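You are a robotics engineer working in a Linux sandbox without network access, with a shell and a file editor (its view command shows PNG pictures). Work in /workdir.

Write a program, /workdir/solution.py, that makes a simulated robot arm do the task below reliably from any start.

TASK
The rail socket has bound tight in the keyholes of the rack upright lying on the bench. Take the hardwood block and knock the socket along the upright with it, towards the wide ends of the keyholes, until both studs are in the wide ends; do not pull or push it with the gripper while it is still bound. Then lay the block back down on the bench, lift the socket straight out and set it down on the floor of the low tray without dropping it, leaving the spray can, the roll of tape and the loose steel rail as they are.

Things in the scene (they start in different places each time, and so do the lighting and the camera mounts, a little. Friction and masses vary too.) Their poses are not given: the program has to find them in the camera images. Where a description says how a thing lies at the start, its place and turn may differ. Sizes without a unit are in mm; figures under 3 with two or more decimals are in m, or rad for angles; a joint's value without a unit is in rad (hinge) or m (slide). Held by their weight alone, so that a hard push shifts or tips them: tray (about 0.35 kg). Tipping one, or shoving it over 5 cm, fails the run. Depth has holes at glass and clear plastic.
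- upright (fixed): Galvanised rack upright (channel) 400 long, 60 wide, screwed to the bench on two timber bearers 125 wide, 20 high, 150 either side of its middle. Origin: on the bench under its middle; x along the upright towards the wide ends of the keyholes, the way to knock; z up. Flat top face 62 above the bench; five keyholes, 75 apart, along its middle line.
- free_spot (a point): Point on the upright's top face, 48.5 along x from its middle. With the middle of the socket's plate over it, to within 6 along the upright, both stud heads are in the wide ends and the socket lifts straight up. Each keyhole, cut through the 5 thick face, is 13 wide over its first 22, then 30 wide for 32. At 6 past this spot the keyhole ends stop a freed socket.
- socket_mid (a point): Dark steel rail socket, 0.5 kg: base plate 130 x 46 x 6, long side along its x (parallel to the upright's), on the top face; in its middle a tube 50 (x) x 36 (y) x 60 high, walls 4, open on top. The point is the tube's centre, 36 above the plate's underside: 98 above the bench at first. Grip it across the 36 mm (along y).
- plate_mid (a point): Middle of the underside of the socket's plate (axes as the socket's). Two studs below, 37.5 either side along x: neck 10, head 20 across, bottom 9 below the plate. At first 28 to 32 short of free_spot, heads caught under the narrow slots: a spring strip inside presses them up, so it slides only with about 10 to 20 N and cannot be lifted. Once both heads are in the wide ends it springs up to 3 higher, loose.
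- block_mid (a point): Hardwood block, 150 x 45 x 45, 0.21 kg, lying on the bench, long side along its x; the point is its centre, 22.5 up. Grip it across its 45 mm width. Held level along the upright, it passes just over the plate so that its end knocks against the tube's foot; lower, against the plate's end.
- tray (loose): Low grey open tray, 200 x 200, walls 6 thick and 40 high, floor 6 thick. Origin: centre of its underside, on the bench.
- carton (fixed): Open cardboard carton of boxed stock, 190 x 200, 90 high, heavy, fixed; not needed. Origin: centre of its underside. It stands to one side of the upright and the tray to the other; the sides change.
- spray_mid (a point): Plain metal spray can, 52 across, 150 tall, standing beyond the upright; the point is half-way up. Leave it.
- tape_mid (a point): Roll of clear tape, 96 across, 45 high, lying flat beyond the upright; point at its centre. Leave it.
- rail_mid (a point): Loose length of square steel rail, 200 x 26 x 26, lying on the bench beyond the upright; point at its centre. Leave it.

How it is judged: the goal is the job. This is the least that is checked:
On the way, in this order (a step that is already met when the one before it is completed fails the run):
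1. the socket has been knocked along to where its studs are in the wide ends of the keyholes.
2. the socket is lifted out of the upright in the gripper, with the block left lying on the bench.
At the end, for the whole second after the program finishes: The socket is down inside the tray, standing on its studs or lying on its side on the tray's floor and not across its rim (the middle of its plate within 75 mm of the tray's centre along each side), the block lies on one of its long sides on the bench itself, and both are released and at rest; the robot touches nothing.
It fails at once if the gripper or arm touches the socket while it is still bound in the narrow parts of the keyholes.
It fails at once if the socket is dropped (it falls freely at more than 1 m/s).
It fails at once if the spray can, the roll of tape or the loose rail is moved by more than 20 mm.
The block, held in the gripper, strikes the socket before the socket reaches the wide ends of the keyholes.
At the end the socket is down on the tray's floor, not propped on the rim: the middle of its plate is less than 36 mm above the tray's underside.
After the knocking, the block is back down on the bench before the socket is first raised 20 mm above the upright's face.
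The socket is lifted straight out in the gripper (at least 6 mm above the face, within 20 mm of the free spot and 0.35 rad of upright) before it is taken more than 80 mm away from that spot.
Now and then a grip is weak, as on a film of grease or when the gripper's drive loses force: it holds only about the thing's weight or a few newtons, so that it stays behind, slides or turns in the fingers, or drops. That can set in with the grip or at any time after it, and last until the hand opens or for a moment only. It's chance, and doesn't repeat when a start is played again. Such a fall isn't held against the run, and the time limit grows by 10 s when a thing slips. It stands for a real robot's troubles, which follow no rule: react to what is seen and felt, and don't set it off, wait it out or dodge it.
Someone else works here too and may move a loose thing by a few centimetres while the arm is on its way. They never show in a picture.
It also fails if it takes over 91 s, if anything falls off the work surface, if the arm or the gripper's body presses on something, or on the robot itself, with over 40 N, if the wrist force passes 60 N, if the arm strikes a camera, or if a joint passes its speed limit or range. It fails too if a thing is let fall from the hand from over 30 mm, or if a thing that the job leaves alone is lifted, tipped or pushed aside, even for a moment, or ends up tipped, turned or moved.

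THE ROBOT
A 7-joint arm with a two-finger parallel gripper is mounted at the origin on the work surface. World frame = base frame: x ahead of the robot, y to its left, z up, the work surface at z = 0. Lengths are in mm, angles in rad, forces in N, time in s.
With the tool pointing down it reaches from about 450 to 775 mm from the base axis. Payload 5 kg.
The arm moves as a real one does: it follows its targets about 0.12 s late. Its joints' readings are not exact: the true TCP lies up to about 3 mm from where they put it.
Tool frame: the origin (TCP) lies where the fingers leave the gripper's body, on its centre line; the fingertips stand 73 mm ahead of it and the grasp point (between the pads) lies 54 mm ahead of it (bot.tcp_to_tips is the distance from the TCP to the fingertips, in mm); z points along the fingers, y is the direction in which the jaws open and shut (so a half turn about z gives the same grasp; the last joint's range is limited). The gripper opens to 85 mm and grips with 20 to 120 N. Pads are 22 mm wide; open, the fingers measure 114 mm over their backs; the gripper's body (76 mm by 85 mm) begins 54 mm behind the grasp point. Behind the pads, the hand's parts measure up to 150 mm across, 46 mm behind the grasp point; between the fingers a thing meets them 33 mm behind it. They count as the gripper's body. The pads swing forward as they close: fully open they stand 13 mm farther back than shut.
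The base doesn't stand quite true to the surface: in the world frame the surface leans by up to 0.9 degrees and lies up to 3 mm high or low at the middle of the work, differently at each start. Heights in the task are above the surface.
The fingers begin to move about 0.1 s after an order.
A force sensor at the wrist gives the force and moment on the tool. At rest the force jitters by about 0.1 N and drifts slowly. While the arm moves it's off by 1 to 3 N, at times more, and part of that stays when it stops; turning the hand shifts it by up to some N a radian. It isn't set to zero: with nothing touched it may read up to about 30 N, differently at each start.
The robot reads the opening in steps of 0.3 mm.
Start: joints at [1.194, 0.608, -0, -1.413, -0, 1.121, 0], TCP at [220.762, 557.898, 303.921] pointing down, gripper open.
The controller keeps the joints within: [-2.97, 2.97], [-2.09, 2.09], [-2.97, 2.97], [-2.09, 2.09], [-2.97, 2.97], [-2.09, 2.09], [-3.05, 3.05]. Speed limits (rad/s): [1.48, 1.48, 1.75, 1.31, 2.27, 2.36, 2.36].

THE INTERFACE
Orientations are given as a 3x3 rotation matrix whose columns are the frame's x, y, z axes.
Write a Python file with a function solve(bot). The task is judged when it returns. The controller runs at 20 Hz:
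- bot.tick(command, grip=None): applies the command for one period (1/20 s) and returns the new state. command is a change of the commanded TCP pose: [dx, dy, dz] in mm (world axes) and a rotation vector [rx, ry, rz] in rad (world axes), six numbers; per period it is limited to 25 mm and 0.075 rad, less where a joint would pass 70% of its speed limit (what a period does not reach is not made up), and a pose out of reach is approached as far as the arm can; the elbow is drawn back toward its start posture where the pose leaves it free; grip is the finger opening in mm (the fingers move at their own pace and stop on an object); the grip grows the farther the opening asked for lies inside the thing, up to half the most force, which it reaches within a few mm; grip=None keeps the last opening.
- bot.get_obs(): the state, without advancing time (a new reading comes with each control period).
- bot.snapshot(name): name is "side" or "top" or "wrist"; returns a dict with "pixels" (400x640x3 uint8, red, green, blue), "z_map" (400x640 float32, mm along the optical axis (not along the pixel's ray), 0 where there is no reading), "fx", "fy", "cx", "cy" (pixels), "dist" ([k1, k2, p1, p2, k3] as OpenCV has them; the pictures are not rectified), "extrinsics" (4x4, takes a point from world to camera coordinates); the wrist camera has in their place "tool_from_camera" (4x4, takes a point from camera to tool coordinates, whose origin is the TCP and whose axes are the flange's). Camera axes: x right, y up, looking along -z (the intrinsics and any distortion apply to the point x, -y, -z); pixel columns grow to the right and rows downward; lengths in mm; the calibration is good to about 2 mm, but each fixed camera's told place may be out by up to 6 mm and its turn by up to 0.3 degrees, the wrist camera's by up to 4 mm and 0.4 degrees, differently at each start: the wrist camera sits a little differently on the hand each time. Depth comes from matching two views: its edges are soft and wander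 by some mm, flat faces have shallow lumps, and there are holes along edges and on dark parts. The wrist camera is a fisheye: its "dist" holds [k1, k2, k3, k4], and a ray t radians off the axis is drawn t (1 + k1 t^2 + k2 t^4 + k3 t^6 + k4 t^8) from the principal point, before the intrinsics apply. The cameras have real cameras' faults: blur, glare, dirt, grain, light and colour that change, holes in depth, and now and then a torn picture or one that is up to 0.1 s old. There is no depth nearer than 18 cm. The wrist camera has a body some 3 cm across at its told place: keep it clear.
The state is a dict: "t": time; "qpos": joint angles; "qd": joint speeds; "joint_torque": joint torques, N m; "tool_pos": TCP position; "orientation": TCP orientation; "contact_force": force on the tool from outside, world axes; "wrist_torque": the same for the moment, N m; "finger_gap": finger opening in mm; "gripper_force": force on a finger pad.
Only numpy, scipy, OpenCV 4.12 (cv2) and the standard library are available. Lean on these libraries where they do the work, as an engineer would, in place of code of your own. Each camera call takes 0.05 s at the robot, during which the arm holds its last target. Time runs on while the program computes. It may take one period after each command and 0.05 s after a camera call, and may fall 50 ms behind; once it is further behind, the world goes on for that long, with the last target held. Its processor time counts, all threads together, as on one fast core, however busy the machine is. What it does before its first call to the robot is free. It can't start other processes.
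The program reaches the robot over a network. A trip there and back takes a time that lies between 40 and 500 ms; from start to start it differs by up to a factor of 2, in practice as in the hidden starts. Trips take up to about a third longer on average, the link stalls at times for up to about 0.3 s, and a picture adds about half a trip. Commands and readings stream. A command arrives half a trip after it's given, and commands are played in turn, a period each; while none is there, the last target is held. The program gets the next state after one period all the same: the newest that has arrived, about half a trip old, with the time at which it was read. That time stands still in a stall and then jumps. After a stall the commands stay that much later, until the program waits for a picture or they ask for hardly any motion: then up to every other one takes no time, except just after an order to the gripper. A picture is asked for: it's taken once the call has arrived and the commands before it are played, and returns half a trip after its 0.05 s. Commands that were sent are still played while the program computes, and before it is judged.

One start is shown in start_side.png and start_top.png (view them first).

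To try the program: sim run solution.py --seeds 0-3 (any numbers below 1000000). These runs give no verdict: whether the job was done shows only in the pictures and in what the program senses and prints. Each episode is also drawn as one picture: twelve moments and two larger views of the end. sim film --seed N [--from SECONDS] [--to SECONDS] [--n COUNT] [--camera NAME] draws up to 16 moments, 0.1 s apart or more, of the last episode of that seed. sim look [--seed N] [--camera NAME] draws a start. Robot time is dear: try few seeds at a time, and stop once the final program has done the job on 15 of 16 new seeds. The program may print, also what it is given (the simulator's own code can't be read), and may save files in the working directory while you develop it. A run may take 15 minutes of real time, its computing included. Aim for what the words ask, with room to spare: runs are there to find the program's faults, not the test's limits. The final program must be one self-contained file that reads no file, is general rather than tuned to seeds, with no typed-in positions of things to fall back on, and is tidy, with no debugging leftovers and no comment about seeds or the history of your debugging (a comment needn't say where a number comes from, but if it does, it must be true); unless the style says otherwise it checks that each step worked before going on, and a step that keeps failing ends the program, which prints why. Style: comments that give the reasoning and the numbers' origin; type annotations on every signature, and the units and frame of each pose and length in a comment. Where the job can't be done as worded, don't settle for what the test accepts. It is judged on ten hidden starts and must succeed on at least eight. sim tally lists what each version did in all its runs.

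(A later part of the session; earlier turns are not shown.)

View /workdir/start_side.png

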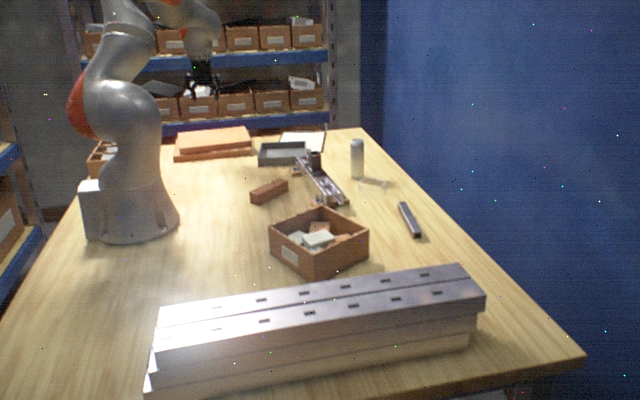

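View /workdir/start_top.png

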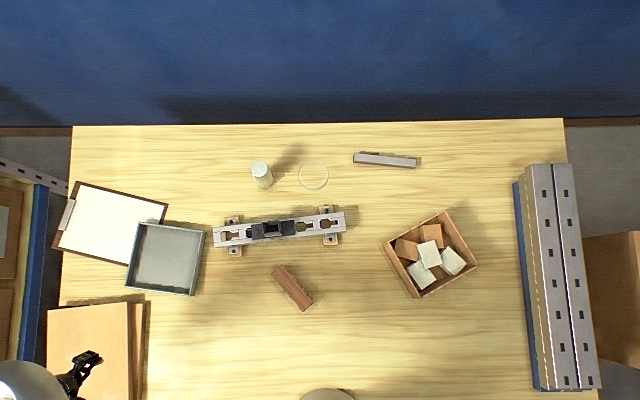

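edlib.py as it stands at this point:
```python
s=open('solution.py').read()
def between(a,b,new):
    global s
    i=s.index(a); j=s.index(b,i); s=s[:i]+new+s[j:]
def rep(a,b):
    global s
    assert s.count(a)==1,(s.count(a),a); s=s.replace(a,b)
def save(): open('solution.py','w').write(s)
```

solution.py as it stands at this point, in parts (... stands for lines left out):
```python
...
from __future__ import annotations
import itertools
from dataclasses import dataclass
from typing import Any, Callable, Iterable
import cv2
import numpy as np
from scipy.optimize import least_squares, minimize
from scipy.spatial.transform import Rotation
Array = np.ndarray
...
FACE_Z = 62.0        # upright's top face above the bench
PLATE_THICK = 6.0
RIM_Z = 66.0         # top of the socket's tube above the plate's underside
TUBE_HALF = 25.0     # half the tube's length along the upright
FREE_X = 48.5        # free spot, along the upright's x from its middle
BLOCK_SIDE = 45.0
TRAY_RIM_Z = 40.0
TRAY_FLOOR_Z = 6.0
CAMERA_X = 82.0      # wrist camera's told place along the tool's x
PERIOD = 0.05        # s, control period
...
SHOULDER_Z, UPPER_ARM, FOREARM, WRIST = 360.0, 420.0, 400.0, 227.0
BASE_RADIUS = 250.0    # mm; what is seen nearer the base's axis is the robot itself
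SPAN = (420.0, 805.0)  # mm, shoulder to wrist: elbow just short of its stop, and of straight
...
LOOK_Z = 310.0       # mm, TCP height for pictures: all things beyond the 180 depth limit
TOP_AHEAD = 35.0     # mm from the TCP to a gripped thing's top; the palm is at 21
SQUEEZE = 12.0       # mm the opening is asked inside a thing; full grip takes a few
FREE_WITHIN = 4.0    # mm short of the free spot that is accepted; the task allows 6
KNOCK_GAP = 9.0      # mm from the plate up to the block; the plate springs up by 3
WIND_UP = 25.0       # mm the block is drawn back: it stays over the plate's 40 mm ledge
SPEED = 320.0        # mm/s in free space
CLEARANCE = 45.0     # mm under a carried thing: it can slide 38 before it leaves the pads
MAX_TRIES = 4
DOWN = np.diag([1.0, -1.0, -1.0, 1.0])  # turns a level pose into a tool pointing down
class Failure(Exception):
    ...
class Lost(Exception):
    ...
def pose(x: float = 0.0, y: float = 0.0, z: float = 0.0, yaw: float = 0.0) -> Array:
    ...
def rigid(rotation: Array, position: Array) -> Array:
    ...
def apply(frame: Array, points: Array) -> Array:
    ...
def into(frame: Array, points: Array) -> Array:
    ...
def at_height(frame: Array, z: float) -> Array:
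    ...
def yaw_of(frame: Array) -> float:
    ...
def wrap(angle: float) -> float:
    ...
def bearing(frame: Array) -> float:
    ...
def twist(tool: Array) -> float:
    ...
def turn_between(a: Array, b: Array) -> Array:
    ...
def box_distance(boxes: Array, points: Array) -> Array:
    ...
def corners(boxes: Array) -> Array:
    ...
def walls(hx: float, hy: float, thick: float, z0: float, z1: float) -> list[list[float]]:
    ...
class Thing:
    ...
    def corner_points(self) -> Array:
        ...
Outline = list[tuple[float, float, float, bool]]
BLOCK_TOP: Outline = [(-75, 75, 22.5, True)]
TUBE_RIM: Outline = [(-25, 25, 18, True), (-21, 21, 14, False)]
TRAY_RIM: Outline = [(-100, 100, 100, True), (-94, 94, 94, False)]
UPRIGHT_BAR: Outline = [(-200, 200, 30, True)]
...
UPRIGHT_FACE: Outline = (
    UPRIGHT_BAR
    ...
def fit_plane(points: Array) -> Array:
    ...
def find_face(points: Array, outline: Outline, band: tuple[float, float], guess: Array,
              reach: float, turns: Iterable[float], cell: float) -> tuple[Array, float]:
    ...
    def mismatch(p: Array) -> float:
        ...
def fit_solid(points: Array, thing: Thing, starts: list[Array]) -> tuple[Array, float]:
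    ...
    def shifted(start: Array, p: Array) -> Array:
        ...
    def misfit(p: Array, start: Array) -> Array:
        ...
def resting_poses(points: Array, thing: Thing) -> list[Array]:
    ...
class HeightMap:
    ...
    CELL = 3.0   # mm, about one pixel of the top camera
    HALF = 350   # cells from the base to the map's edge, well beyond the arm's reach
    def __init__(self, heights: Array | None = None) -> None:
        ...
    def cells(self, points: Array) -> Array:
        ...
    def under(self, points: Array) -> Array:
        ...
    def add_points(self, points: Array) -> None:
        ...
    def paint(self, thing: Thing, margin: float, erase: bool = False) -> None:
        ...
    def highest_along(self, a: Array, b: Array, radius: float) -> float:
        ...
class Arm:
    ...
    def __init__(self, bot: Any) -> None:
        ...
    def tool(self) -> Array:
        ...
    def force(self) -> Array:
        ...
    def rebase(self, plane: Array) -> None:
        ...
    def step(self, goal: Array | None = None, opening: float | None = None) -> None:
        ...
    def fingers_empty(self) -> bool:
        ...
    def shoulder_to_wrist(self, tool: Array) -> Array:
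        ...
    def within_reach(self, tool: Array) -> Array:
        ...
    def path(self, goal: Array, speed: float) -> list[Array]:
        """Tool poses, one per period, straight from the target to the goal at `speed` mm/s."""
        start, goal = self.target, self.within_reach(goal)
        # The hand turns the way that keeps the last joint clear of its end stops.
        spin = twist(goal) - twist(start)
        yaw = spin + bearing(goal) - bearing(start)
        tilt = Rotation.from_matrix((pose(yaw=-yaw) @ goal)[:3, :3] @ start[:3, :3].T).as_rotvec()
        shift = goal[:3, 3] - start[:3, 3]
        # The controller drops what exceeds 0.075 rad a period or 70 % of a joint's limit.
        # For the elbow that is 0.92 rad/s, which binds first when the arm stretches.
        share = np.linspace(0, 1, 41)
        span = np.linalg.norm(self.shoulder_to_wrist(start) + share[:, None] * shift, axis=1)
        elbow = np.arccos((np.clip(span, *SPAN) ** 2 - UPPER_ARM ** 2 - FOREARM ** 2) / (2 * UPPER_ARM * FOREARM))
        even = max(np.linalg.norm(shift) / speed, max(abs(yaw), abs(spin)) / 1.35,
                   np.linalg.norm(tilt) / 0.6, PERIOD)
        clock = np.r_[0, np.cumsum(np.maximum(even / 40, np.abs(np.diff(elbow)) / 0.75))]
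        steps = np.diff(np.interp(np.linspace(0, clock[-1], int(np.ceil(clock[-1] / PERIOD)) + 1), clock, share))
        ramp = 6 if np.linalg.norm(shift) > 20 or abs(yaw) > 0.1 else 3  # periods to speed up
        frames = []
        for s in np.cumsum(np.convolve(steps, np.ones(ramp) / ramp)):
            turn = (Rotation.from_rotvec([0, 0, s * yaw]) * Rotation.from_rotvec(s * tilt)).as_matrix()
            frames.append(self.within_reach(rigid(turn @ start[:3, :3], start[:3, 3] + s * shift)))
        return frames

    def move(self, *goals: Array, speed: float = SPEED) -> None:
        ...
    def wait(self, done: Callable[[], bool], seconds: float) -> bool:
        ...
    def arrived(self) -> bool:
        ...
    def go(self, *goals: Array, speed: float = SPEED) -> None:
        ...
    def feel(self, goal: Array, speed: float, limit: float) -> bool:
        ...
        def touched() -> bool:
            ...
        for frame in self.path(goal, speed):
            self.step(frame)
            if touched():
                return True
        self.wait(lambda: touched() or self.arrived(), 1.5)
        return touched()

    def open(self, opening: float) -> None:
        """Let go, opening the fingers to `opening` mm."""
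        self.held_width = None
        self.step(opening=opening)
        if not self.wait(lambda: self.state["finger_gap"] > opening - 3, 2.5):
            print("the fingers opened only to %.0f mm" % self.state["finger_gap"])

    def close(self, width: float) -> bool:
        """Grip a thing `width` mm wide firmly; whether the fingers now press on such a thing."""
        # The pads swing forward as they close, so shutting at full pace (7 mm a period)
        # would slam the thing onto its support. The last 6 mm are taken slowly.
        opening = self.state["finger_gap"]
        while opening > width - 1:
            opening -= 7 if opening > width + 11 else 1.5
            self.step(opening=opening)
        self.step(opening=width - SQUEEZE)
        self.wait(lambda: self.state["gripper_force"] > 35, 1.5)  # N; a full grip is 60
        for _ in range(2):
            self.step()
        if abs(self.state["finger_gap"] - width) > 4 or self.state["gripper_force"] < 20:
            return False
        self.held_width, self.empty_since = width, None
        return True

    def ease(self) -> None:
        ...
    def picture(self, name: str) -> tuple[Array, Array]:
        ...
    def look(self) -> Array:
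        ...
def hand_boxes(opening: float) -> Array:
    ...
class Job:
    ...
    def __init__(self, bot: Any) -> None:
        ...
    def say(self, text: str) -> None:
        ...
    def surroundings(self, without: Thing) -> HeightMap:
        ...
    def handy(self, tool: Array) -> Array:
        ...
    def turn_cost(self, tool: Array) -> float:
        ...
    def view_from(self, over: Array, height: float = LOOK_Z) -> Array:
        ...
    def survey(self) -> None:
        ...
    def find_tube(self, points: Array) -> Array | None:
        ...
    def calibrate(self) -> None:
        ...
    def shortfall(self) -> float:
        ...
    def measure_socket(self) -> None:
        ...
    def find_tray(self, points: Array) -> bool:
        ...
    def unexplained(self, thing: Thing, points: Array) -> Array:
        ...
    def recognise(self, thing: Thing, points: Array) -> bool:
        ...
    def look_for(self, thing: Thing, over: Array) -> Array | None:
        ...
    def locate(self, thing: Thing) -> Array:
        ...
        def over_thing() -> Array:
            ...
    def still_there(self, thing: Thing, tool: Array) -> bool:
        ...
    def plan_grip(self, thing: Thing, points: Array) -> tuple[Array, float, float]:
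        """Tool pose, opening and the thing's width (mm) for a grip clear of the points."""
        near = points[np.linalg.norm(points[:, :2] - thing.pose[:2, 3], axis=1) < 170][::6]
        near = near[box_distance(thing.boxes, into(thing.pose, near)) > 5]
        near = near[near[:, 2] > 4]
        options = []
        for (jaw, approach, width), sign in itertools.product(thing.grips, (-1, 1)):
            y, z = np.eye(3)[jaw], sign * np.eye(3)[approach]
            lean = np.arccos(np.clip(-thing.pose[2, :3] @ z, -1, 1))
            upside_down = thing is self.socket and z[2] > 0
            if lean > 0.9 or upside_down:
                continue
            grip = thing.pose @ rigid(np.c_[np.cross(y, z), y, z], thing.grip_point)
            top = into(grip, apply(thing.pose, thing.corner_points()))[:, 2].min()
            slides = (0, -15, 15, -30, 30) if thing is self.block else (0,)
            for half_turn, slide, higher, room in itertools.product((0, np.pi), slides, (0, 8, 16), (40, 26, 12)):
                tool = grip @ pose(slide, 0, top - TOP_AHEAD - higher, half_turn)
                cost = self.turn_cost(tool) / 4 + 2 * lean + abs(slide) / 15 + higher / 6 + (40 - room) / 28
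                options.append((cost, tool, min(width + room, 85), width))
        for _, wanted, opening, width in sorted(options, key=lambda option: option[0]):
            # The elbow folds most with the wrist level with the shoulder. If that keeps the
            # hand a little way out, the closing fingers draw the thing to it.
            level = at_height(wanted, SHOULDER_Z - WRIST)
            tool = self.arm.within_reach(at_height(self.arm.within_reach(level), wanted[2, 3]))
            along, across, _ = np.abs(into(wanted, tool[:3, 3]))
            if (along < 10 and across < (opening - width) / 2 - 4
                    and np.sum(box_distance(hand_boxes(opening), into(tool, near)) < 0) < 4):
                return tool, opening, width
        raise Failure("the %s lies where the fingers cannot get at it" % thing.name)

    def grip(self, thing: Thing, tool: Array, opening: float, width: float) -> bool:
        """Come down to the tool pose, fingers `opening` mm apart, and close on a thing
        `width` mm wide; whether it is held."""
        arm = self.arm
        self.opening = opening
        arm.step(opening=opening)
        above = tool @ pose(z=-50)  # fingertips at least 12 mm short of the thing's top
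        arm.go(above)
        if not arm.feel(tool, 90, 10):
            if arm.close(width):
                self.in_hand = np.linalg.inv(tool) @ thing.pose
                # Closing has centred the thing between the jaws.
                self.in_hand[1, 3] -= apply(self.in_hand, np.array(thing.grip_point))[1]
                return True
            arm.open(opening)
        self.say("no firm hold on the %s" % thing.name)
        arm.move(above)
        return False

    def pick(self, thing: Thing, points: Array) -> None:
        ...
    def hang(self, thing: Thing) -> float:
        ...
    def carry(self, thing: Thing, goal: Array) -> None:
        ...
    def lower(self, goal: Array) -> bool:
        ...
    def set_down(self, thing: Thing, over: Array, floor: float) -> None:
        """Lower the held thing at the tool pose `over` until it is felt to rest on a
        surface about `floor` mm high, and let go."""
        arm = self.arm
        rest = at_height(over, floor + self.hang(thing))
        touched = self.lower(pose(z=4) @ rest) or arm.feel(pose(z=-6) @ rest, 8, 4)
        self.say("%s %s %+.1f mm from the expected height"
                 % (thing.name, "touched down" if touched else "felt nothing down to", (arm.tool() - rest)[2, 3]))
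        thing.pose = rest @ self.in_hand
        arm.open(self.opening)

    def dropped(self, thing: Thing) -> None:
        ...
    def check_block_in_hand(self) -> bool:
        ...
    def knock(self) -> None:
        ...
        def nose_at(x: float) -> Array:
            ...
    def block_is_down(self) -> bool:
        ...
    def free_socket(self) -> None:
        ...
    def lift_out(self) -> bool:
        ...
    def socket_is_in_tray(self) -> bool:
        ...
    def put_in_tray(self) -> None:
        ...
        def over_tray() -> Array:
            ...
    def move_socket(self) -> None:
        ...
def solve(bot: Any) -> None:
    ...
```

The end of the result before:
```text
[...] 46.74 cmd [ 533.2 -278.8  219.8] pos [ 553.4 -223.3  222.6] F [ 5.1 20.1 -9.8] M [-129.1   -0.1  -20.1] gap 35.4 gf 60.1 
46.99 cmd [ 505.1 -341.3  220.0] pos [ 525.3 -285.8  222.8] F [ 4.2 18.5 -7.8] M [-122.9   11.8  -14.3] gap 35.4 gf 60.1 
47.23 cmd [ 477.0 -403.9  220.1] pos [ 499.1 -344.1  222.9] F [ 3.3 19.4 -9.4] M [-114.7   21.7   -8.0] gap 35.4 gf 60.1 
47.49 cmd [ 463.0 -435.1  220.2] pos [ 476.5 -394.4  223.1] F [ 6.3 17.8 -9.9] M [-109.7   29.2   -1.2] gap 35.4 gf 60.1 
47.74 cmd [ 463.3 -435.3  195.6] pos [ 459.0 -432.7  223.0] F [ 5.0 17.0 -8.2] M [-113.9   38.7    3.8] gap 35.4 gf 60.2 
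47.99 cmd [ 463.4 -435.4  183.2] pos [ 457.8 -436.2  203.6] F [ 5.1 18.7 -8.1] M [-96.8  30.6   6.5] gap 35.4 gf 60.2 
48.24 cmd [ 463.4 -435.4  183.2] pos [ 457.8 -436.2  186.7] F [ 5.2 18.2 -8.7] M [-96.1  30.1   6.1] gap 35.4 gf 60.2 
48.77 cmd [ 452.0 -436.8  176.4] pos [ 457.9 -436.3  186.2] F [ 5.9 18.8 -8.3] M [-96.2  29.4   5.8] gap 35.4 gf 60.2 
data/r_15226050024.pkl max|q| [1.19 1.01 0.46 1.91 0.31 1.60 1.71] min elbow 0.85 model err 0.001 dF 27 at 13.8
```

```bash
cd /workdir; cat > ed.py <<'E'
from edlib import *
rep('''        span = np.linalg.norm(self.shoulder_to_wrist(start) + share[:, None] * shift, axis=1)
''','''        span = np.linalg.norm(np.linspace(self.shoulder_to_wrist(start), self.shoulder_to_wrist(goal), 41), axis=1)
''')
between('    def open(self','    def close(self','''    def open(self, opening: float) -> None:
        """Open the fingers to `opening` mm, letting go of whatever they hold."""
        self.held_width = None
        self.step(opening=opening)
        if not self.wait(lambda: self.state["finger_gap"] > opening - 3, 2.5):
            raise Failure("the fingers open only to %.0f mm" % self.state["finger_gap"])

''')
rep('''        arm.go(above)
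        if not arm.feel''','''        arm.go(above)
        arm.open(opening)
        if not arm.feel''')
save()
E
python3 ed.py
mk(){ (cat solution.py wrap.txt; echo "HOOK='$2';NTH=$3;DELAY=$4;LEN=$5;OPEN=$6"; cat inj.txt) > $1; }
mk a.py lower 1 62 72 0.05; mk b.py put_in_tray 1 16 1 0.3; mk c.py put_in_tray 1 34 8 2
for x in a:7 b:12 c:6; do sim run ${x%:*}.py --seeds ${x#*:} ; done
```

```text
seed 7: ran (69.88 s, 0.81 s of it while the program computed)
  peaks (forces smoothed over 0.04 s; joint_speed as a share of its limit): {'wrist_N': 21.96, 'joint_speed': 0.55}
  printed:
    data/r_15386514843.pkl
      0.2 s  survey: matches 0.79 0.78 0.88, 138 points on the tube
      7.0 s  camera error [-0.1  0.5] mm; upright matches 0.72; socket 31.1 mm short
      8.7 s  block at [421.4 102.1  22.6], 96 % of 9807 points fit
     14.5 s  block's end +2.1 mm from where it was expected
    INJECT
     21.2 s  the block is not held well enough to strike
     27.1 s  block touched down -0.1 mm from the expected height
     29.7 s  block at [421.4 100.1  22.6], 97 % of 9841 points fit
     31.3 s  socket -30.9 mm from the free spot, -0.1 mm above the face
     36.9 s  block's end +0.4 mm from where it was expected
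     42.1 s  knock, aimed 21.2 mm short of the free spot
     43.3 s  knock, aimed 11.6 mm short of the free spot
     44.8 s  knock, aimed 2.0 mm short of the free spot
     50.9 s  block touched down +0.0 mm from the expected height
     53.5 s  block at [420.7 101.9  22.6], 98 % of 9827 points fit
     55.1 s  socket -2.1 mm from the free spot, 2.5 mm above the face
     62.4 s  tray matches 0.46, 4 mm from its last place
     65.8 s  socket touched down +0.1 mm from the expected height
     68.1 s  tray matches 0.79, 1 mm from its last place
     68.1 s  socket at [557.  418.7  15.7], 97 % of 6691 points fit
     68.1 s  done: the socket is in the tray and the block on the bench
seed 7 drawn, picture: /workdir/pics/film_27_7.png
1 run
seed 12: ran (46.53 s, 0.78 s of it while the program computed)
  peaks (forces smoothed over 0.04 s; joint_speed as a share of its limit): {'wrist_N': 19.82, 'joint_speed': 0.55}
  printed:
    data/r_15438792511.pkl
      0.2 s  survey: matches 0.80 0.77 0.82, 132 points on the tube
      6.8 s  camera error [-1.2 -0.9] mm; upright matches 0.71; socket 30.5 mm short
      9.9 s  block at [472.9  75.5  22.7], 97 % of 9875 points fit
     15.5 s  block's end +0.5 mm from where it was expected
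     20.4 s  knock, aimed 21.0 mm short of the free spot
     21.5 s  knock, aimed 11.5 mm short of the free spot
     22.6 s  knock, aimed 2.0 mm short of the free spot
     28.5 s  block touched down +0.2 mm from the expected height
     31.1 s  block at [473.4  74.8  22.7], 98 % of 10030 points fit
     33.0 s  socket -2.0 mm from the free spot, 2.8 mm above the face
    INJECT
     40.3 s  tray matches 0.43, 5 mm from its last place
     42.6 s  socket touched down +8.0 mm from the expected height
     44.8 s  tray matches 0.79, 1 mm from its last place
     44.8 s  socket at [ 425.5 -443.2   15.5], 96 % of 6675 points fit
     44.8 s  done: the socket is in the tray and the block on the bench
seed 12 drawn, picture: /workdir/pics/film_28_12.png
1 run
seed 6: ran (53.91 s, 1.49 s of it while the program computed)
  peaks (forces smoothed over 0.04 s; joint_speed as a share of its limit): {'wrist_N': 18.61, 'joint_speed': 0.56}
  printed:
    data/r_15476210828.pkl
      0.1 s  survey: matches 0.82 0.78 0.84, 132 points on the tube
      6.7 s  camera error [-0.1 -2.2] mm; upright matches 0.73; socket 28.0 mm short
      8.3 s  block at [443.2  49.   22.6], 98 % of 9852 points fit
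     13.8 s  block's end +1.3 mm from where it was expected
     18.9 s  knock, aimed 19.3 mm short of the free spot
     20.4 s  knock, aimed 10.7 mm short of the free spot
     21.6 s  knock, aimed 2.0 mm short of the free spot
     27.3 s  block touched down +0.1 mm from the expected height
     29.7 s  block at [441.   49.6  22.4], 98 % of 9781 points fit
     31.3 s  socket -1.8 mm from the free spot, 2.6 mm above the face
    INJECT
     37.0 s  the socket slipped from the fingers
     38.6 s  tray matches 0.41, 2 mm from its last place
     38.6 s  socket at [ 534.5 -247.7   31.1], 94 % of 7176 points fit
     40.0 s  tray matches 0.45, 1 mm from its last place
     40.0 s  socket at [ 533.7 -247.8   30.9], 94 % of 6911 points fit
     46.8 s  tray matches 0.43, 2 mm from its last place
     50.0 s  socket touched down +0.0 mm from the expected height
     52.2 s  tray matches 0.80, 2 mm from its last place
     52.2 s  socket at [ 540.7 -321.9   15.2], 96 % of 6756 points fit
     52.2 s  done: the socket is in the tray and the block on the bench
seed 6 drawn, picture: /workdir/pics/film_29_6.png
1 run
```

```bash
cd /workdir; mk(){ (cat solution.py wrap.txt; echo "HOOK='$2';NTH=$3;DELAY=$4;LEN=$5;OPEN=$6"; cat inj.txt) > $1; }
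mk a.py lower 1 72 75 0.14; sim run a.py --seeds 7
```

```bash
cd /workdir; sed -n '/^class HeightMap/,/def locate/p' solution.py; awk 'length>112{print FILENAME": "FNR": "length}' solution.py; wc -l solution.py
```

```text
seed 7: ran (61.32 s, 0.79 s of it while the program computed)
  peaks (forces smoothed over 0.04 s; joint_speed as a share of its limit): {'wrist_N': 18.68, 'joint_speed': 0.55}
  printed:
    data/r_15530850507.pkl
      0.2 s  survey: matches 0.79 0.78 0.88, 138 points on the tube
      7.0 s  camera error [-0.2  0.5] mm; upright matches 0.73; socket 31.0 mm short
      8.7 s  block at [421.8 100.8  22.6], 98 % of 9807 points fit
     14.7 s  block's end +0.9 mm from where it was expected
    INJECT
     20.7 s  knock, aimed 21.3 mm short of the free spot
     20.8 s  the block slipped from the fingers
     22.9 s  socket -29.9 mm from the free spot, -0.1 mm above the face
     24.2 s  block at [ 531.8 -108.5   88.1], 98 % of 14851 points fit
     29.6 s  block's end +1.4 mm from where it was expected
     33.5 s  knock, aimed 20.6 mm short of the free spot
     34.7 s  knock, aimed 11.3 mm short of the free spot
     35.9 s  knock, aimed 2.0 mm short of the free spot
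     42.1 s  block touched down -0.5 mm from the expected height
     44.8 s  block at [420.9 100.7  22.5], 98 % of 9891 points fit
     46.4 s  socket -2.0 mm from the free spot, 2.5 mm above the face
     53.4 s  tray matches 0.45, 4 mm from its last place
     57.0 s  socket touched down +0.1 mm from the expected height
     59.6 s  tray matches 0.79, 1 mm from its last place
     59.6 s  socket at [557.  418.   15.7], 98 % of 6660 points fit
     59.6 s  done: the socket is in the tray and the block on the bench
seed 7 drawn, picture: /workdir/pics/film_30_7.png
1 run
```

```text
class HeightMap:
    """Plan view of the highest surface, mm in the bench frame, all around the robot's base."""
    CELL = 3.0   # mm, about one pixel of the top camera
    HALF = 350   # cells from the base to the map's edge, well beyond the arm's reach

    def __init__(self, heights: Array | None = None) -> None:
        self.z = np.zeros((2 * self.HALF,) * 2, np.float32) if heights is None else heights.copy()

    def cells(self, points: Array) -> Array:
        """(column, row) of each point (mm)."""
        index = np.round(points[:, :2] / self.CELL).astype(np.int32) + self.HALF
        return np.clip(index, 0, 2 * self.HALF - 1)

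    def under(self, points: Array) -> Array:
        """Height of the map, mm, under each point."""
        index = self.cells(points)
        return self.z[index[:, 1], index[:, 0]]

    def add_points(self, points: Array) -> None:
        """Raise the map to the points (mm)."""
        index = self.cells(points)
        np.maximum.at(self.z, (index[:, 1], index[:, 0]), points[:, 2].astype(np.float32))

    def paint(self, thing: Thing, margin: float, erase: bool = False) -> None:
        """Draw the thing, or rub it out, wider all round by margin mm."""
        grown = thing.boxes + np.array([0, 0, 0, margin, margin, 0])
        for box in sorted(apply(thing.pose, corners(grown)), key=lambda b: b[:, 2].max()):
            cv2.fillConvexPoly(self.z, cv2.convexHull(self.cells(box)), 0 if erase else box[:, 2].max())

    def highest_along(self, a: Array, b: Array, radius: float) -> float:
        """Greatest height, mm, within radius mm of the line between two poses."""
        lane = np.zeros(self.z.shape, np.uint8)
        ends = self.cells(np.array([a[:3, 3], b[:3, 3]])).tolist()
        cv2.line(lane, ends[0], ends[1], 1, int(2 * radius / self.CELL))
        return float(self.z[lane > 0].max())


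# ---- Arm and cameras -----------------------------------------------------------------
class Arm:
    """Streams moves to the robot and reads its senses, all in the bench frame."""

    def __init__(self, bot: Any) -> None:
        self.bot = bot
        self.state = bot.get_obs()
        self.bench = np.eye(4)           # bench frame to base frame
        self.target = self.tool()        # last commanded tool pose
        self.camera_fix = np.eye(4)      # correction of the wrist camera's pose, tool frame
        self.camera = np.eye(4)          # wrist camera's pose at the last look, tool frame
        self.held_width: float | None = None  # mm, while a thing should be in the fingers
        self.empty_since: float | None = None  # s, since when the pads have felt nothing
        self.rays: dict[str, Array] = {}

    def tool(self) -> Array:
        """Measured tool pose."""
        return np.linalg.inv(self.bench) @ rigid(self.state["orientation"], self.state["tool_pos"])

    def force(self) -> Array:
        """Wrist force, N, along the bench's axes, with the sensor's unknown offset."""
        return np.asarray(self.state["contact_force"]) @ self.bench[:3, :3]

    def rebase(self, plane: Array) -> None:
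        """Make `plane`, a pose in the present bench frame, the new bench frame."""
        self.bench = self.bench @ plane
        self.target = np.linalg.inv(plane) @ self.target

    def step(self, goal: Array | None = None, opening: float | None = None) -> None:
        """One period: command the tool pose `goal` (or hold) and a finger opening, mm."""
        goal = self.target if goal is None else goal
        shift = goal[:3, 3] - self.target[:3, 3]
        turn = Rotation.from_matrix(goal[:3, :3] @ self.target[:3, :3].T).as_rotvec()
        to_base = self.bench[:3, :3]
        self.state = self.bot.tick(np.r_[to_base @ shift, to_base @ turn], opening)
        self.target = goal
        if self.held_width is not None and self.fingers_empty():
            self.held_width = None
            raise Lost

    def fingers_empty(self) -> bool:
        """Whether the fingers have closed past the held thing, or felt nothing for 0.1 s."""
        if self.state["gripper_force"] > 0.3:
            self.empty_since = None
        elif self.empty_since is None:
            self.empty_since = self.state["t"]
        return (self.state["finger_gap"] < self.held_width - SQUEEZE / 2
                or self.empty_since is not None and self.state["t"] - self.empty_since > 0.09)

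    def shoulder_to_wrist(self, tool: Array) -> Array:
        """Vector from the shoulder to the wrist at a tool pose, mm along the bench's axes."""
        return apply(tool, np.array([0, 0, -WRIST])) - into(self.bench, np.array([0, 0, SHOULDER_Z]))

    def within_reach(self, tool: Array) -> Array:
        """The tool pose, moved level towards or away from the base if the elbow needs it."""
        x, y, z = self.shoulder_to_wrist(tool)
        radius = np.hypot(x, y)
        extra = np.clip(radius, *np.sqrt(np.maximum(np.square(SPAN) - z ** 2, 0))) / radius - 1
        return pose(x * extra, y * extra) @ tool

    def path(self, goal: Array, speed: float) -> list[Array]:
        """Tool poses, one per period, straight from the target to the goal at `speed` mm/s."""
        start, goal = self.target, self.within_reach(goal)
        # The hand turns the way that keeps the last joint clear of its end stops.
        spin = twist(goal) - twist(start)
        yaw = spin + bearing(goal) - bearing(start)
        tilt = Rotation.from_matrix((pose(yaw=-yaw) @ goal)[:3, :3] @ start[:3, :3].T).as_rotvec()
        shift = goal[:3, 3] - start[:3, 3]
        # The controller drops what exceeds 0.075 rad a period or 70 % of a joint's limit.
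        # For the elbow that is 0.92 rad/s, which binds first when the arm stretches.
        share = np.linspace(0, 1, 41)
        span = np.linalg.norm(np.linspace(self.shoulder_to_wrist(start), self.shoulder_to_wrist(goal), 41), axis=1)
        elbow = np.arccos((np.clip(span, *SPAN) ** 2 - UPPER_ARM ** 2 - FOREARM ** 2) / (2 * UPPER_ARM * FOREARM))
        even = max(np.linalg.norm(shift) / speed, max(abs(yaw), abs(spin)) / 1.35,
                   np.linalg.norm(tilt) / 0.6, PERIOD)
        clock = np.r_[0, np.cumsum(np.maximum(even / 40, np.abs(np.diff(elbow)) / 0.75))]
        steps = np.diff(np.interp(np.linspace(0, clock[-1], int(np.ceil(clock[-1] / PERIOD)) + 1), clock, share))
        ramp = 6 if np.linalg.norm(shift) > 20 or abs(yaw) > 0.1 else 3  # periods to speed up
        frames = []
        for s in np.cumsum(np.convolve(steps, np.ones(ramp) / ramp)):
            turn = (Rotation.from_rotvec([0, 0, s * yaw]) * Rotation.from_rotvec(s * tilt)).as_matrix()
            frames.append(self.within_reach(rigid(turn @ start[:3, :3], start[:3, 3] + s * shift)))
        return frames

    def move(self, *goals: Array, speed: float = SPEED) -> None:
        """Stream straight moves through the tool poses, without waiting for the arm."""
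        for goal in goals:
            for frame in self.path(goal, speed):
                self.step(frame)

    def wait(self, done: Callable[[], bool], seconds: float) -> bool:
        """Hold until done() or until the readings, which pause in a stall, span `seconds`."""
        start = self.state["t"]
        while not done():
            if self.state["t"] - start > seconds:
                return False
            self.step()
        return True

    def arrived(self) -> bool:
        """Whether the tool is within 0.7 mm and 0.004 rad of its target."""
        error = np.linalg.inv(self.target) @ self.tool()
        return bool(np.linalg.norm(error[:3, 3]) < 0.7
                    and Rotation.from_matrix(error[:3, :3]).magnitude() < 0.004)

    def go(self, *goals: Array, speed: float = SPEED) -> None:
        """Move through the tool poses and arrive, making up what the controller dropped."""
        self.move(*goals, speed=speed)
        for _ in range(3):
            if self.wait(self.arrived, 1.5):  # s: the longest trip, a stall and the lag
                return
            self.target = self.tool()
            self.move(goals[-1], speed=speed / 2)
        raise Failure("the arm cannot reach %s" % np.round(goals[-1][:3, 3]))

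    def feel(self, goal: Array, speed: float, limit: float) -> bool:
        """Move to the tool pose, but stop if the force against the motion rises by `limit` N.

        Returns whether it did. The sensor is compared with its reading at the start.
        """
        way = goal[:3, 3] - self.target[:3, 3]
        way /= max(np.linalg.norm(way), 1e-6)
        rest = self.force()

        def touched() -> bool:
            return bool((rest - self.force()) @ way > limit)

        for frame in self.path(goal, speed):
            self.step(frame)
            if touched():
                return True
        self.wait(lambda: touched() or self.arrived(), 1.5)
        return touched()

    def open(self, opening: float) -> None:
        """Open the fingers to `opening` mm, letting go of whatever they hold."""
        self.held_width = None
        self.step(opening=opening)
        if not self.wait(lambda: self.state["finger_gap"] > opening - 3, 2.5):
            raise Failure("the fingers open only to %.0f mm" % self.state["finger_gap"])

    def close(self, width: float) -> bool:
        """Grip a thing `width` mm wide firmly; whether the fingers now press on such a thing."""
        # The pads swing forward as they close, so shutting at full pace (7 mm a period)
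        # would slam the thing onto its support. The last 6 mm are taken slowly.
        opening = self.state["finger_gap"]
        while opening > width - 1:
            opening -= 7 if opening > width + 11 else 1.5
            self.step(opening=opening)
        self.step(opening=width - SQUEEZE)
        self.wait(lambda: self.state["gripper_force"] > 35, 1.5)  # N; a full grip is 60
        for _ in range(2):
            self.step()
        if abs(self.state["finger_gap"] - width) > 4 or self.state["gripper_force"] < 20:
            return False
        self.held_width, self.empty_since = width, None
        return True

    def ease(self) -> None:
        """Slacken the grip to about 10 N, so that it acts as a slip clutch.

        Contact was measured at about 50 N/mm, too stiff for a stop sent over the network.
        At this grip a thing that meets a surface slides up the pads at about 25 N instead,
        five times the socket's weight. The grip was measured to grow by about 65 N per mm
        that the opening is asked inside the thing.
        """
        opening = self.held_width - 0.12
        for _ in range(4):
            before = self.state["gripper_force"]
            self.step(opening=opening)
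            self.wait(lambda: self.state["gripper_force"] < max(before - 1.5, 13), 1.2)
            for _ in range(2):
                self.step()
            if self.state["gripper_force"] < 13:
                return
            opening += min(self.state["gripper_force"] - 9, 15) / 65

    def picture(self, name: str) -> tuple[Array, Array]:
        """Depth points (mm, camera frame) and the camera's told pose: in the tool frame
        for the wrist camera, in the base frame for a fixed one."""
        shot = self.bot.snapshot(name)
        self.state = self.bot.get_obs()
        depth = shot["z_map"].ravel()
        if name not in self.rays:
            matrix = np.array([[shot["fx"], 0, shot["cx"]], [0, shot["fy"], shot["cy"]], [0, 0, 1.0]])
            rows, cols = np.indices(shot["z_map"].shape, dtype=float)
            lens = cv2.fisheye if name == "wrist" else cv2
            flat = lens.undistortPoints(np.dstack([cols, rows]).reshape(-1, 1, 2), matrix,
                                        np.asarray(shot["dist"], float)).reshape(-1, 2)
            self.rays[name] = np.c_[flat[:, 0], -flat[:, 1], -np.ones(len(flat))]
        seen = depth > 0
        told = shot["tool_from_camera"] if name == "wrist" else np.linalg.inv(shot["extrinsics"])
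        return self.rays[name][seen] * depth[seen, None], np.asarray(told)

    def look(self) -> Array:
        """Points (mm, bench frame) that the wrist camera sees; the arm must have arrived."""
        for _ in range(2):  # a picture may be 0.1 s old
            self.step()
        points, told = self.picture("wrist")
        self.camera = self.camera_fix @ told
        return apply(self.tool() @ self.camera, points)


# ---- The job -------------------------------------------------------------------------
def hand_boxes(opening: float) -> Array:
    """Room the hand needs on its way down to a grip: boxes in the tool frame, mm.

    From the task's sizes, with about 3 mm to spare; each reaches up past the wrist.
    """
    inner = opening / 2
    parts = [(0, side * (inner + 8), 14, 10, 75) for side in (-1, 1)]    # pads
    parts += [(0, side * (inner + 14), 20, 14, 38) for side in (-1, 1)]  # finger links
    parts += [(0, 0, 22, inner + 36, 22), (0, 0, 45, 45, 3), (CAMERA_X, -12, 22, 22, -50)]
    return np.array([[x, y, tip - 100, hx, hy, 100] for x, y, hx, hy, tip in parts], float)


class Job:
    """The steps of the task and what is known about the scene."""

    def __init__(self, bot: Any) -> None:
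        self.arm = Arm(bot)
        # The bearers are 20 high by the task; 28 takes in the brackets seen on them.
        self.upright = Thing("upright", np.array(
            [[0, 0, 31, 200, 30, 31], [-150, 0, 14, 22, 62.5, 14], [150, 0, 14, 22, 62.5, 14]], float))
        self.tray = Thing("tray", np.array([[0, 0, 3, 100, 100, 3]] + walls(100, 100, 6, 0, 40), float))
        self.block = Thing("block", np.array([[0, 0, 0, 75, 22.5, 22.5]]),
                           grips=((1, 2, BLOCK_SIDE), (2, 1, BLOCK_SIDE)))
        # Standing, the socket is gripped across the tube's 36; on its side, across the 50,
        # close to the plate, where its weight is centred.
        self.socket = Thing("socket", np.array(
            [[0, 0, 3, 65, 23, 3], [-37.5, 0, -4.5, 9, 9, 4.5], [37.5, 0, -4.5, 9, 9, 4.5]]
            + walls(25, 18, 4, 6, 66), float), (0, 0, 24), ((1, 2, 36.0), (0, 1, 50.0)))
        self.clutter = HeightMap()  # everything on the bench but these four
        self.in_hand = np.eye(4)    # pose of the held thing in the tool frame
        self.opening = 85.0         # mm, finger opening before the last grip

    def say(self, text: str) -> None:
        """Print a line of the run's record."""
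        print("%5.1f s  %s" % (self.arm.state["t"], text))

    # -- Looking --
    def surroundings(self, without: Thing) -> HeightMap:
        """Heights of everything known on the bench except one thing."""
        heights = HeightMap(self.clutter.z)
        for thing in (self.tray, self.block, self.upright, self.socket):
            if thing is not without:
                heights.paint(thing, 6)
        return heights

    def handy(self, tool: Array) -> Array:
        """The tool pose or its half turn, whichever the wrist gets to sooner within its range."""
        return min((tool, tool @ pose(yaw=np.pi)), key=self.turn_cost)

    def turn_cost(self, tool: Array) -> float:
        """Turn of the wrist, rad, to reach a tool pose; large near the last joint's stops."""
        return abs(twist(tool) - twist(self.arm.target)) + 10 * (abs(twist(tool)) > 2.1)

    def view_from(self, over: Array, height: float = LOOK_Z) -> Array:
        """Go over the spot of the tool pose `over`, with its heading, and look down.

        The TCP stands 35 mm back, which puts the spot in the middle of the part of the
        picture that the fingers leave free.
        """
        view = pose(over[0, 3], over[1, 3], height, yaw_of(over)) @ pose(-35) @ DOWN
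        # Low down, the hand first rises until the fingertips clear the 150 tall can.
        here = self.arm.target
        self.arm.go(*([at_height(here, 240)] if here[2, 3] < 235 else []), view)
        return self.arm.look()

    def survey(self) -> None:
        """Find the upright, socket, block and tray roughly, with the top camera."""
        for _ in range(MAX_TRIES):
            points, told = self.arm.picture("top")
            points = apply(np.linalg.inv(self.arm.bench) @ told, points)
            radius = np.hypot(points[:, 0], points[:, 1])
            # The work lies within the arm's reach; above 200 mm there is only the arm.
            points = points[(radius > BASE_RADIUS) & (radius < 1000) & (points[:, 2] < 200)]
            plane = fit_plane(points)
            self.arm.rebase(plane)
            points = into(plane, points)
            # The height bands (mm) are wide, as this camera blurs thin parts downwards.
            base, reach, turns = pose(), SPAN[1], np.arange(0, np.pi, 0.1)
            upright, a = find_face(points, UPRIGHT_BAR, (48, 135), base, reach, turns, 6)
            block, b = find_face(points, BLOCK_TOP, (35, 53), base, reach, turns[::2], 6)
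            tray, c = find_face(points, TRAY_RIM, (17, 48), base, reach, turns[:16], 6)
            local = into(upright, points)
            tube = local[(np.abs(local[:, :2]) < (70, 30)).all(1) & (local[:, 2] > 90)]
            self.say("survey: matches %.2f %.2f %.2f, %d points on the tube" % (a, b, c, len(tube)))
            if min(a, b, c) > 0.5 and len(tube) > 10:  # true matches score about 0.8
                break
        else:
            raise Failure("the top camera does not show the upright, socket, block and tray")
        # The socket starts 18 mm off the middle, towards the wide ends.
        along = float(np.mean(np.percentile(tube[:, 0], (5, 95))))
        self.upright.pose = upright @ pose(yaw=0 if along > 0 else np.pi)
        self.socket.pose = self.upright.pose @ pose(abs(along), 0, FACE_Z)
        self.block.pose, self.tray.pose = at_height(block, BLOCK_SIDE / 2), tray
        self.clutter.add_points(points[points[:, 2] > 10])
        for thing in (self.upright, self.block, self.tray):
            self.clutter.paint(thing, 18, erase=True)  # mm: the blur of this camera's edges
        self.clutter.z = cv2.dilate(self.clutter.z, np.ones((7, 7), np.uint8))

    def find_tube(self, points: Array) -> Array | None:
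        """Pose of the socket, from its tube's rim, if it stands on the upright near its last place."""
        top = FACE_Z + RIM_Z
        guess = self.upright.pose @ pose(into(self.upright.pose, self.socket.pose[:3, 3])[0])
        rim, match = find_face(points, TUBE_RIM, (top - 7, top + 9), guess, 45, (-0.1, -0.05, 0, 0.05, 0.1), 1)
        local = into(rim, points[np.abs(points[:, 2] - top) < 9])
        heights = local[(np.abs(local[:, :2]) < (25, 18)).all(1), 2]
        if match < 0.35 or len(heights) < 100:
            return None
        # The rim is the top of what is seen there; the rest is wall.
        return at_height(rim, np.percentile(heights, 75) - RIM_Z)

    def calibrate(self) -> None:
        """Measure the bench, upright and socket from two opposite headings.

        An error in the camera's mounting turns with the hand, so the truth is the mean
        of the two views and half their difference is the error.
        """
        arm = self.arm
        first = self.handy(self.socket.pose @ DOWN)
        for _ in range(2):
            tools, clouds = [], []
            for over in (first, first @ pose(yaw=np.pi)):
                clouds.append(self.view_from(over))
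                tools.append(arm.tool())
            normals = [fit_plane(cloud)[:3, 2] for cloud in clouds]
            axes = tools[0][:3, :3].T
            fix = rigid(turn_between(axes @ normals[0], axes @ (normals[0] + normals[1])), np.zeros(3))
            clouds = [apply(tool @ fix, into(tool, cloud)) for tool, cloud in zip(tools, clouds)]
            plane = fit_plane(np.vstack(clouds)[::4])
            clouds = [into(plane, cloud) for cloud in clouds]
            tubes = [self.find_tube(cloud) for cloud in clouds]
            if all(tube is not None for tube in tubes):
                error = (tubes[1] - tubes[0])[:3, 3] * (0.5, 0.5, 0)
                both = np.vstack([clouds[0] + error, clouds[1] - error])
                turns = np.arange(-0.03, 0.031, 0.015)
                upright, match = find_face(both, UPRIGHT_FACE, (FACE_Z - 3, FACE_Z + 10),
                                           self.upright.pose, 25, turns, 1)
                socket = pose(*error) @ tubes[0]
                along, across, _ = into(upright, socket[:3, 3])
                short = FREE_X - along
                self.say("camera error %s mm; upright matches %.2f; socket %.1f mm short"
                         % (np.round((axes @ error)[:2], 1), match, short))
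                # By the task it is 28 to 32 mm short, and the slots leave 1.5 mm to each side.
                if match > 0.25 and 25 < short < 35 and abs(across) < 3.5:
                    arm.rebase(plane)
                    arm.camera_fix = pose(*(axes @ error)) @ fix
                    self.upright.pose, self.socket.pose = upright, socket
                    return
            first = first @ pose(yaw=np.pi)
        raise Failure("the wrist camera does not show the socket bound in the upright")

    def shortfall(self) -> float:
        """How far, mm along the upright, the socket was last seen short of the free spot."""
        return float(FREE_X - into(self.upright.pose, self.socket.pose[:3, 3])[0])

    def measure_socket(self) -> None:
        """Measure the socket's place on the upright, from the other side if need be."""
        over = self.handy(self.socket.pose @ DOWN)
        for half_turn in (0, 0, np.pi, np.pi):
            found = self.find_tube(self.view_from(over @ pose(yaw=half_turn)))
            if found is not None:
                self.socket.pose = found
                self.say("socket %+.1f mm from the free spot, %.1f mm above the face"
                         % (-self.shortfall(), found[2, 3] - FACE_Z))
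                return
        raise Failure("the socket is not seen on the upright")

    def find_tray(self, points: Array) -> bool:
        """Update the tray's pose if its rim is among the points (mm, bench frame)."""
        tray, match = find_face(points, TRAY_RIM, (TRAY_RIM_Z - 10, TRAY_RIM_Z + 6), self.tray.pose,
                                80, np.arange(-0.4, 0.41, 0.05), 2)
        self.say("tray matches %.2f, %.0f mm from its last place"
                 % (match, np.linalg.norm((tray - self.tray.pose)[:2, 3])))
        if match > 0.3:
            self.tray.pose = tray
        return match > 0.3

    def unexplained(self, thing: Thing, points: Array) -> Array:
        """Those of the points (mm, bench frame) that stand above everything else known."""
        known = self.surroundings(thing).under(points)
        off_base = np.hypot(points[:, 0], points[:, 1]) > BASE_RADIUS
        return points[(points[:, 2] > known + 7) & (points[:, 2] < 180) & off_base]

    def recognise(self, thing: Thing, points: Array) -> bool:
        """Update a loose thing's pose from the points (mm, bench frame), if it is among them."""
        new = self.unexplained(thing, points)
        plan = HeightMap()
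        plan.add_points(new)
        _, labels = cv2.connectedComponents(cv2.dilate(np.uint8(plan.z > 0), np.ones((3, 3), np.uint8)))
        label = HeightMap(labels).under(new)
        sizes = np.bincount(label, minlength=1)
        for index in np.argsort(-sizes)[:2]:
            if sizes[index] < 1500:  # pixels; a whole thing covers several thousand
                break
            cluster = new[label == index]
            found, share = fit_solid(cluster, thing, resting_poses(cluster, thing))
            self.say("%s at %s, %.0f %% of %d points fit" % (thing.name, np.round(found[:3, 3], 1), 100 * share, len(cluster)))
            if share > 0.75:
                thing.pose = found
                return True
        return False

    def look_for(self, thing: Thing, over: Array) -> Array | None:
        """Look from over a tool pose; the points seen (mm, bench frame) if the thing is there."""
        points = self.view_from(over)
        if np.linalg.norm((self.tray.pose - over)[:2, 3]) < 200:  # it may have been moved
            self.find_tray(points)
        return points if self.recognise(thing, points) else None

    def locate(self, thing: Thing) -> Array:
solution.py: 382: 115
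solution.py: 383: 114
solution.py: 387: 113
solution.py: 710: 127
solution.py: 771: 114
solution.py: 841: 114
1010 solution.py
```

```bash
cd /workdir; cat > ed.py <<'E'
from edlib import *
between('        share = np.linspace(0, 1, 41)','        ramp = 6','''        share = np.linspace(0, 1, 41)
        spans = np.linspace(self.shoulder_to_wrist(start), self.shoulder_to_wrist(goal), 41)
        span = np.clip(np.linalg.norm(spans, axis=1), *SPAN)
        elbow = np.arccos((span ** 2 - UPPER_ARM ** 2 - FOREARM ** 2) / (2 * UPPER_ARM * FOREARM))
        even = max(np.linalg.norm(shift) / speed, max(abs(yaw), abs(spin)) / 1.35,
                   np.linalg.norm(tilt) / 0.6, PERIOD)  # s, for the whole move
        clock = np.r_[0, np.cumsum(np.maximum(even / 40, np.abs(np.diff(elbow)) / 0.75))]
        times = np.linspace(0, clock[-1], int(np.ceil(clock[-1] / PERIOD)) + 1)
        steps = np.diff(np.interp(times, clock, share))
''')
rep('def view_from(self, over: Array, height: float = LOOK_Z)','def view_from(self, over: Array)')
rep('over[1, 3], height, yaw_of(over))','over[1, 3], LOOK_Z, yaw_of(over))')
rep('''        """Go over the spot of the tool pose `over`, with its heading, and look down.
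''','''        """Points (mm, bench frame) seen from above the tool pose `over`, with its heading.
''')
rep('''            self.say("%s at %s, %.0f %% of %d points fit" % (thing.name, np.round(found[:3, 3], 1), 100 * share, len(cluster)))
            if share > 0.75:
''','''            if share > 0.75:  # true fits take in over 0.9
                self.say("%s seen at %s" % (thing.name, np.round(found[:3, 3], 1)))
''')
rep('''            for half_turn, slide, higher, room in itertools.product((0, np.pi), slides, (0, 8, 16), (40, 26, 12)):
''','''            # Best is a central, deep grip with wide-open fingers; mm given up cost more.
            choices = itertools.product((0, np.pi), slides, (0, 8, 16), (40, 26, 12))
            for half_turn, slide, higher, room in choices:
''')
rep('''        self.say("%s %s %+.1f mm from the expected height"
                 % (thing.name, "touched down" if touched else "felt nothing down to", (arm.tool() - rest)[2, 3]))
''','''        felt = "touched down" if touched else "met nothing down to"
        self.say("%s %s %+.1f mm from the expected height" % (thing.name, felt, (arm.tool() - rest)[2, 3]))
''')
rep('''    def highest_along(''','''    def shift(self, offset: Array) -> None:
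        """Move the whole map by offset (x, y) mm."""
        self.z = np.roll(self.z, np.round(offset / self.CELL).astype(int), axis=(1, 0))

    def highest_along(''')
rep('''                    self.upright.pose, self.socket.pose = upright, socket
''','''                    # The upright, seen by both, shows how far the top camera is out.
                    self.clutter.shift((upright - self.upright.pose)[:2, 3])
                    self.upright.pose, self.socket.pose = upright, socket
''')
rep('''        self.rays: dict[str, Array] = {}
''','''        self.rays: dict[str, Array] = {}  # each pixel's ray per mm of depth, camera frame
''')
rep('''        """Move through the tool poses and arrive, making up what the controller dropped."""''',
    '''        """Move through the tool poses at `speed` mm/s and arrive, making up any shortfall."""''')
rep('''        """Move to the tool pose, but stop if the force against the motion rises by `limit` N.

        Returns whether it did. The sensor is compared with its reading at the start.''','''        """Move to the tool pose at `speed` mm/s, but stop if the force against the motion
        rises by `limit` N over its reading at the start. Returns whether it did.''')
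rep('''            tools, clouds = [], []
''','''            tools, clouds = [], []  # tool poses and the points (mm) seen from them
''')
rep('''            fix = rigid(turn_between(''','''            # The mounting's tilt, in the tool frame, from the bench's two normals.
            fix = rigid(turn_between(''')
rep('''                error = (tubes[1] - tubes[0])[:3, 3] * (0.5, 0.5, 0)
''','''                error = (tubes[1] - tubes[0])[:3, 3] * (0.5, 0.5, 0)  # mm, of the first view
''')
rep('''    From the task's sizes, with about 3 mm to spare; each reaches up past the wrist.
''','''    From the task's sizes, with about 3 mm to spare, for fingers `opening` mm apart. Each
    part is (x, y, half x, half y, z of its lower end) and reaches up past the wrist.
''')
save()
E
python3 ed.py; awk 'length>112{print FNR": "length}' solution.py; python3 -c "
import ast
t=ast.parse(open('solution.py').read())
print([n.name for n in ast.walk(t) if isinstance(n,ast.FunctionDef) and (n.returns is None or any(a.annotation is None and a.arg!='self' for a in n.args.args))])"
sim run solution.py --seeds 100-107 | grep -v -e 'knock, aimed' -e drawn -e survey -e printed
```

```text
[]
seed 100: ran (47.55 s, 0.79 s of it while the program computed)
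  peaks (forces smoothed over 0.04 s; joint_speed as a share of its limit): {'wrist_N': 22.69, 'joint_speed': 0.54}
      6.9 s  camera error [ 2.7 -0.4] mm; upright matches 0.74; socket 28.6 mm short
      9.1 s  block seen at [ 439.9 -110.    22.8]
     14.6 s  block's end +1.1 mm from where it was expected
     27.2 s  block touched down +2.5 mm from the expected height
     29.7 s  block seen at [ 439.9 -111.5   22.7]
     32.5 s  socket -2.1 mm from the free spot, 3.0 mm above the face
     39.6 s  tray matches 0.44, 8 mm from its last place
     43.3 s  socket touched down +0.7 mm from the expected height
     45.8 s  tray matches 0.79, 0 mm from its last place
     45.8 s  socket seen at [407.2 400.7  15.7]
     45.8 s  done: the socket is in the tray and the block on the bench
seed 101: ran (47.64 s, 0.81 s of it while the program computed)
  peaks (forces smoothed over 0.04 s; joint_speed as a share of its limit): {'wrist_N': 20.07, 'joint_speed': 0.57}
      7.1 s  camera error [ 1.7 -0.9] mm; upright matches 0.75; socket 30.8 mm short
      9.2 s  block seen at [473.4 -57.1  22.5]
     14.9 s  block's end +1.2 mm from where it was expected
     28.6 s  block touched down -0.0 mm from the expected height
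     31.5 s  block seen at [474.9 -55.1  22.5]
     33.2 s  socket -2.1 mm from the free spot, 2.8 mm above the face
     40.2 s  tray matches 0.43, 3 mm from its last place
     43.6 s  socket touched down +0.3 mm from the expected height
     45.9 s  tray matches 0.79, 1 mm from its last place
     45.9 s  socket seen at [481.3 305.4  15.6]
     45.9 s  done: the socket is in the tray and the block on the bench
seed 102: ran (51.51 s, 0.78 s of it while the program computed)
  peaks (forces smoothed over 0.04 s; joint_speed as a share of its limit): {'wrist_N': 20.82, 'joint_speed': 0.58}; upsets: ['block was moved 26 mm at 8.7 s']
      6.9 s  camera error [-1.1 -0. ] mm; upright matches 0.72; socket 29.4 mm short
     10.0 s  block seen at [401.6  31.5  22.9]
     15.9 s  block's end +0.1 mm from where it was expected
     33.6 s  block touched down +0.3 mm from the expected height
     36.3 s  block seen at [406.1  28.   22.9]
     38.3 s  socket -2.5 mm from the free spot, 3.3 mm above the face
     45.8 s  tray matches 0.36, 8 mm from its last place
     47.5 s  socket touched down +33.8 mm from the expected height
     49.8 s  tray matches 0.80, 1 mm from its last place
     49.8 s  socket seen at [465.1 417.6  15.8]
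     49.8 s  done: the socket is in the tray and the block on the bench
seed 103: ran (49.43 s, 0.81 s of it while the program computed)
  peaks (forces smoothed over 0.04 s; joint_speed as a share of its limit): {'wrist_N': 19.9, 'joint_speed': 0.57}; upsets: ['block was moved 18 mm at 8.0 s']
      7.1 s  camera error [ 1.7 -2.5] mm; upright matches 0.71; socket 28.3 mm short
      8.9 s  block seen at [451.6  86.7  22.6]
     14.6 s  block's end +1.7 mm from where it was expected
     28.8 s  block touched down +0.1 mm from the expected height
     31.5 s  block seen at [452.7  87.1  22.6]
     33.2 s  socket -2.2 mm from the free spot, 2.8 mm above the face
     41.2 s  tray matches 0.42, 12 mm from its last place
     44.9 s  socket touched down +0.6 mm from the expected height
     47.7 s  tray matches 0.78, 1 mm from its last place
     47.7 s  socket seen at [ 381.  -468.    15.9]
     47.7 s  done: the socket is in the tray and the block on the bench
seed 104: ran (68.99 s, 0.83 s of it while the program computed)
  peaks (forces smoothed over 0.04 s; joint_speed as a share of its limit): {'wrist_N': 19.59, 'joint_speed': 0.54}
      7.0 s  camera error [2.1 0.4] mm; upright matches 0.72; socket 30.7 mm short
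     10.2 s  block seen at [407.1 111.4  22.8]
     15.6 s  block's end -0.8 mm from where it was expected
     28.9 s  block touched down +4.7 mm from the expected height
     31.4 s  block seen at [406.4 106.4  22.8]
     33.0 s  socket -4.8 mm from the free spot, 3.0 mm above the face
     38.8 s  block's end +1.0 mm from where it was expected
     50.5 s  block touched down +0.3 mm from the expected height
     53.0 s  block seen at [408.4 110.2  22.8]
     54.7 s  socket +0.1 mm from the free spot, 3.0 mm above the face
     61.5 s  tray matches 0.46, 3 mm from its last place
     64.9 s  socket touched down +0.3 mm from the expected height
     67.3 s  tray matches 0.80, 0 mm from its last place
     67.3 s  socket seen at [ 446.4 -445.7   15.3]
     67.3 s  done: the socket is in the tray and the block on the bench
seed 105: ran (51.4 s, 0.81 s of it while the program computed)
  peaks (forces smoothed over 0.04 s; joint_speed as a share of its limit): {'wrist_N': 21.41, 'joint_speed': 0.56}; upsets: ['block was moved 29 mm at 9.6 s']
      6.9 s  camera error [-0.6 -4.2] mm; upright matches 0.72; socket 30.4 mm short
      9.0 s  block seen at [469.5 -31.4  22.9]
     10.4 s  the block is no longer where it was seen
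     12.3 s  block seen at [485.9 -15.2  22.9]
     18.0 s  block's end +7.4 mm from where it was expected
     32.2 s  block touched down +4.9 mm from the expected height
     34.7 s  block seen at [490.9 -13.9  23. ]
     36.5 s  socket -3.0 mm from the free spot, 3.2 mm above the face
     43.4 s  tray matches 0.34, 11 mm from its last place
     47.1 s  socket touched down +0.8 mm from the expected height
     49.7 s  tray matches 0.79, 1 mm from its last place
     49.7 s  socket seen at [ 364.4 -295.8   15.9]
     49.7 s  done: the socket is in the tray and the block on the bench
seed 106: ran (48.76 s, 0.8 s of it while the program computed)
  peaks (forces smoothed over 0.04 s; joint_speed as a share of its limit): {'wrist_N': 21.92, 'joint_speed': 0.56}
      7.2 s  camera error [-0.1 -1.4] mm; upright matches 0.71; socket 28.1 mm short
      9.5 s  block seen at [412.3 -88.2  22.8]
     15.1 s  block's end +0.9 mm from where it was expected
     29.1 s  block touched down +0.4 mm from the expected height
     31.5 s  block seen at [411.6 -88.4  22.8]
     33.7 s  socket -1.7 mm from the free spot, 3.0 mm above the face
     40.9 s  tray matches 0.41, 2 mm from its last place
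     44.7 s  socket touched down +0.3 mm from the expected height
     47.0 s  tray matches 0.78, 1 mm from its last place
     47.0 s  socket seen at [ 430.3 -302.1   15.4]
     47.0 s  done: the socket is in the tray and the block on the bench
seed 107: ran (48.48 s, 0.82 s of it while the program computed)
  peaks (forces smoothed over 0.04 s; joint_speed as a share of its limit): {'wrist_N': 22.07, 'joint_speed': 0.56}
      6.8 s  camera error [ 0.5 -1.9] mm; upright matches 0.76; socket 30.2 mm short
      9.8 s  block seen at [421.7 -28.1  22.8]
     15.5 s  block's end +1.5 mm from where it was expected
     29.7 s  block touched down +0.3 mm from the expected height
     32.3 s  block seen at [422.9 -27.6  22.6]
     34.0 s  socket -1.9 mm from the free spot, 3.2 mm above the face
     40.9 s  tray matches 0.43, 3 mm from its last place
     44.4 s  socket touched down +0.6 mm from the expected height
     46.7 s  tray matches 0.78, 2 mm from its last place
     46.7 s  socket seen at [548.1 451.1  15.4]
     46.7 s  done: the socket is in the tray and the block on the bench
8 run
```

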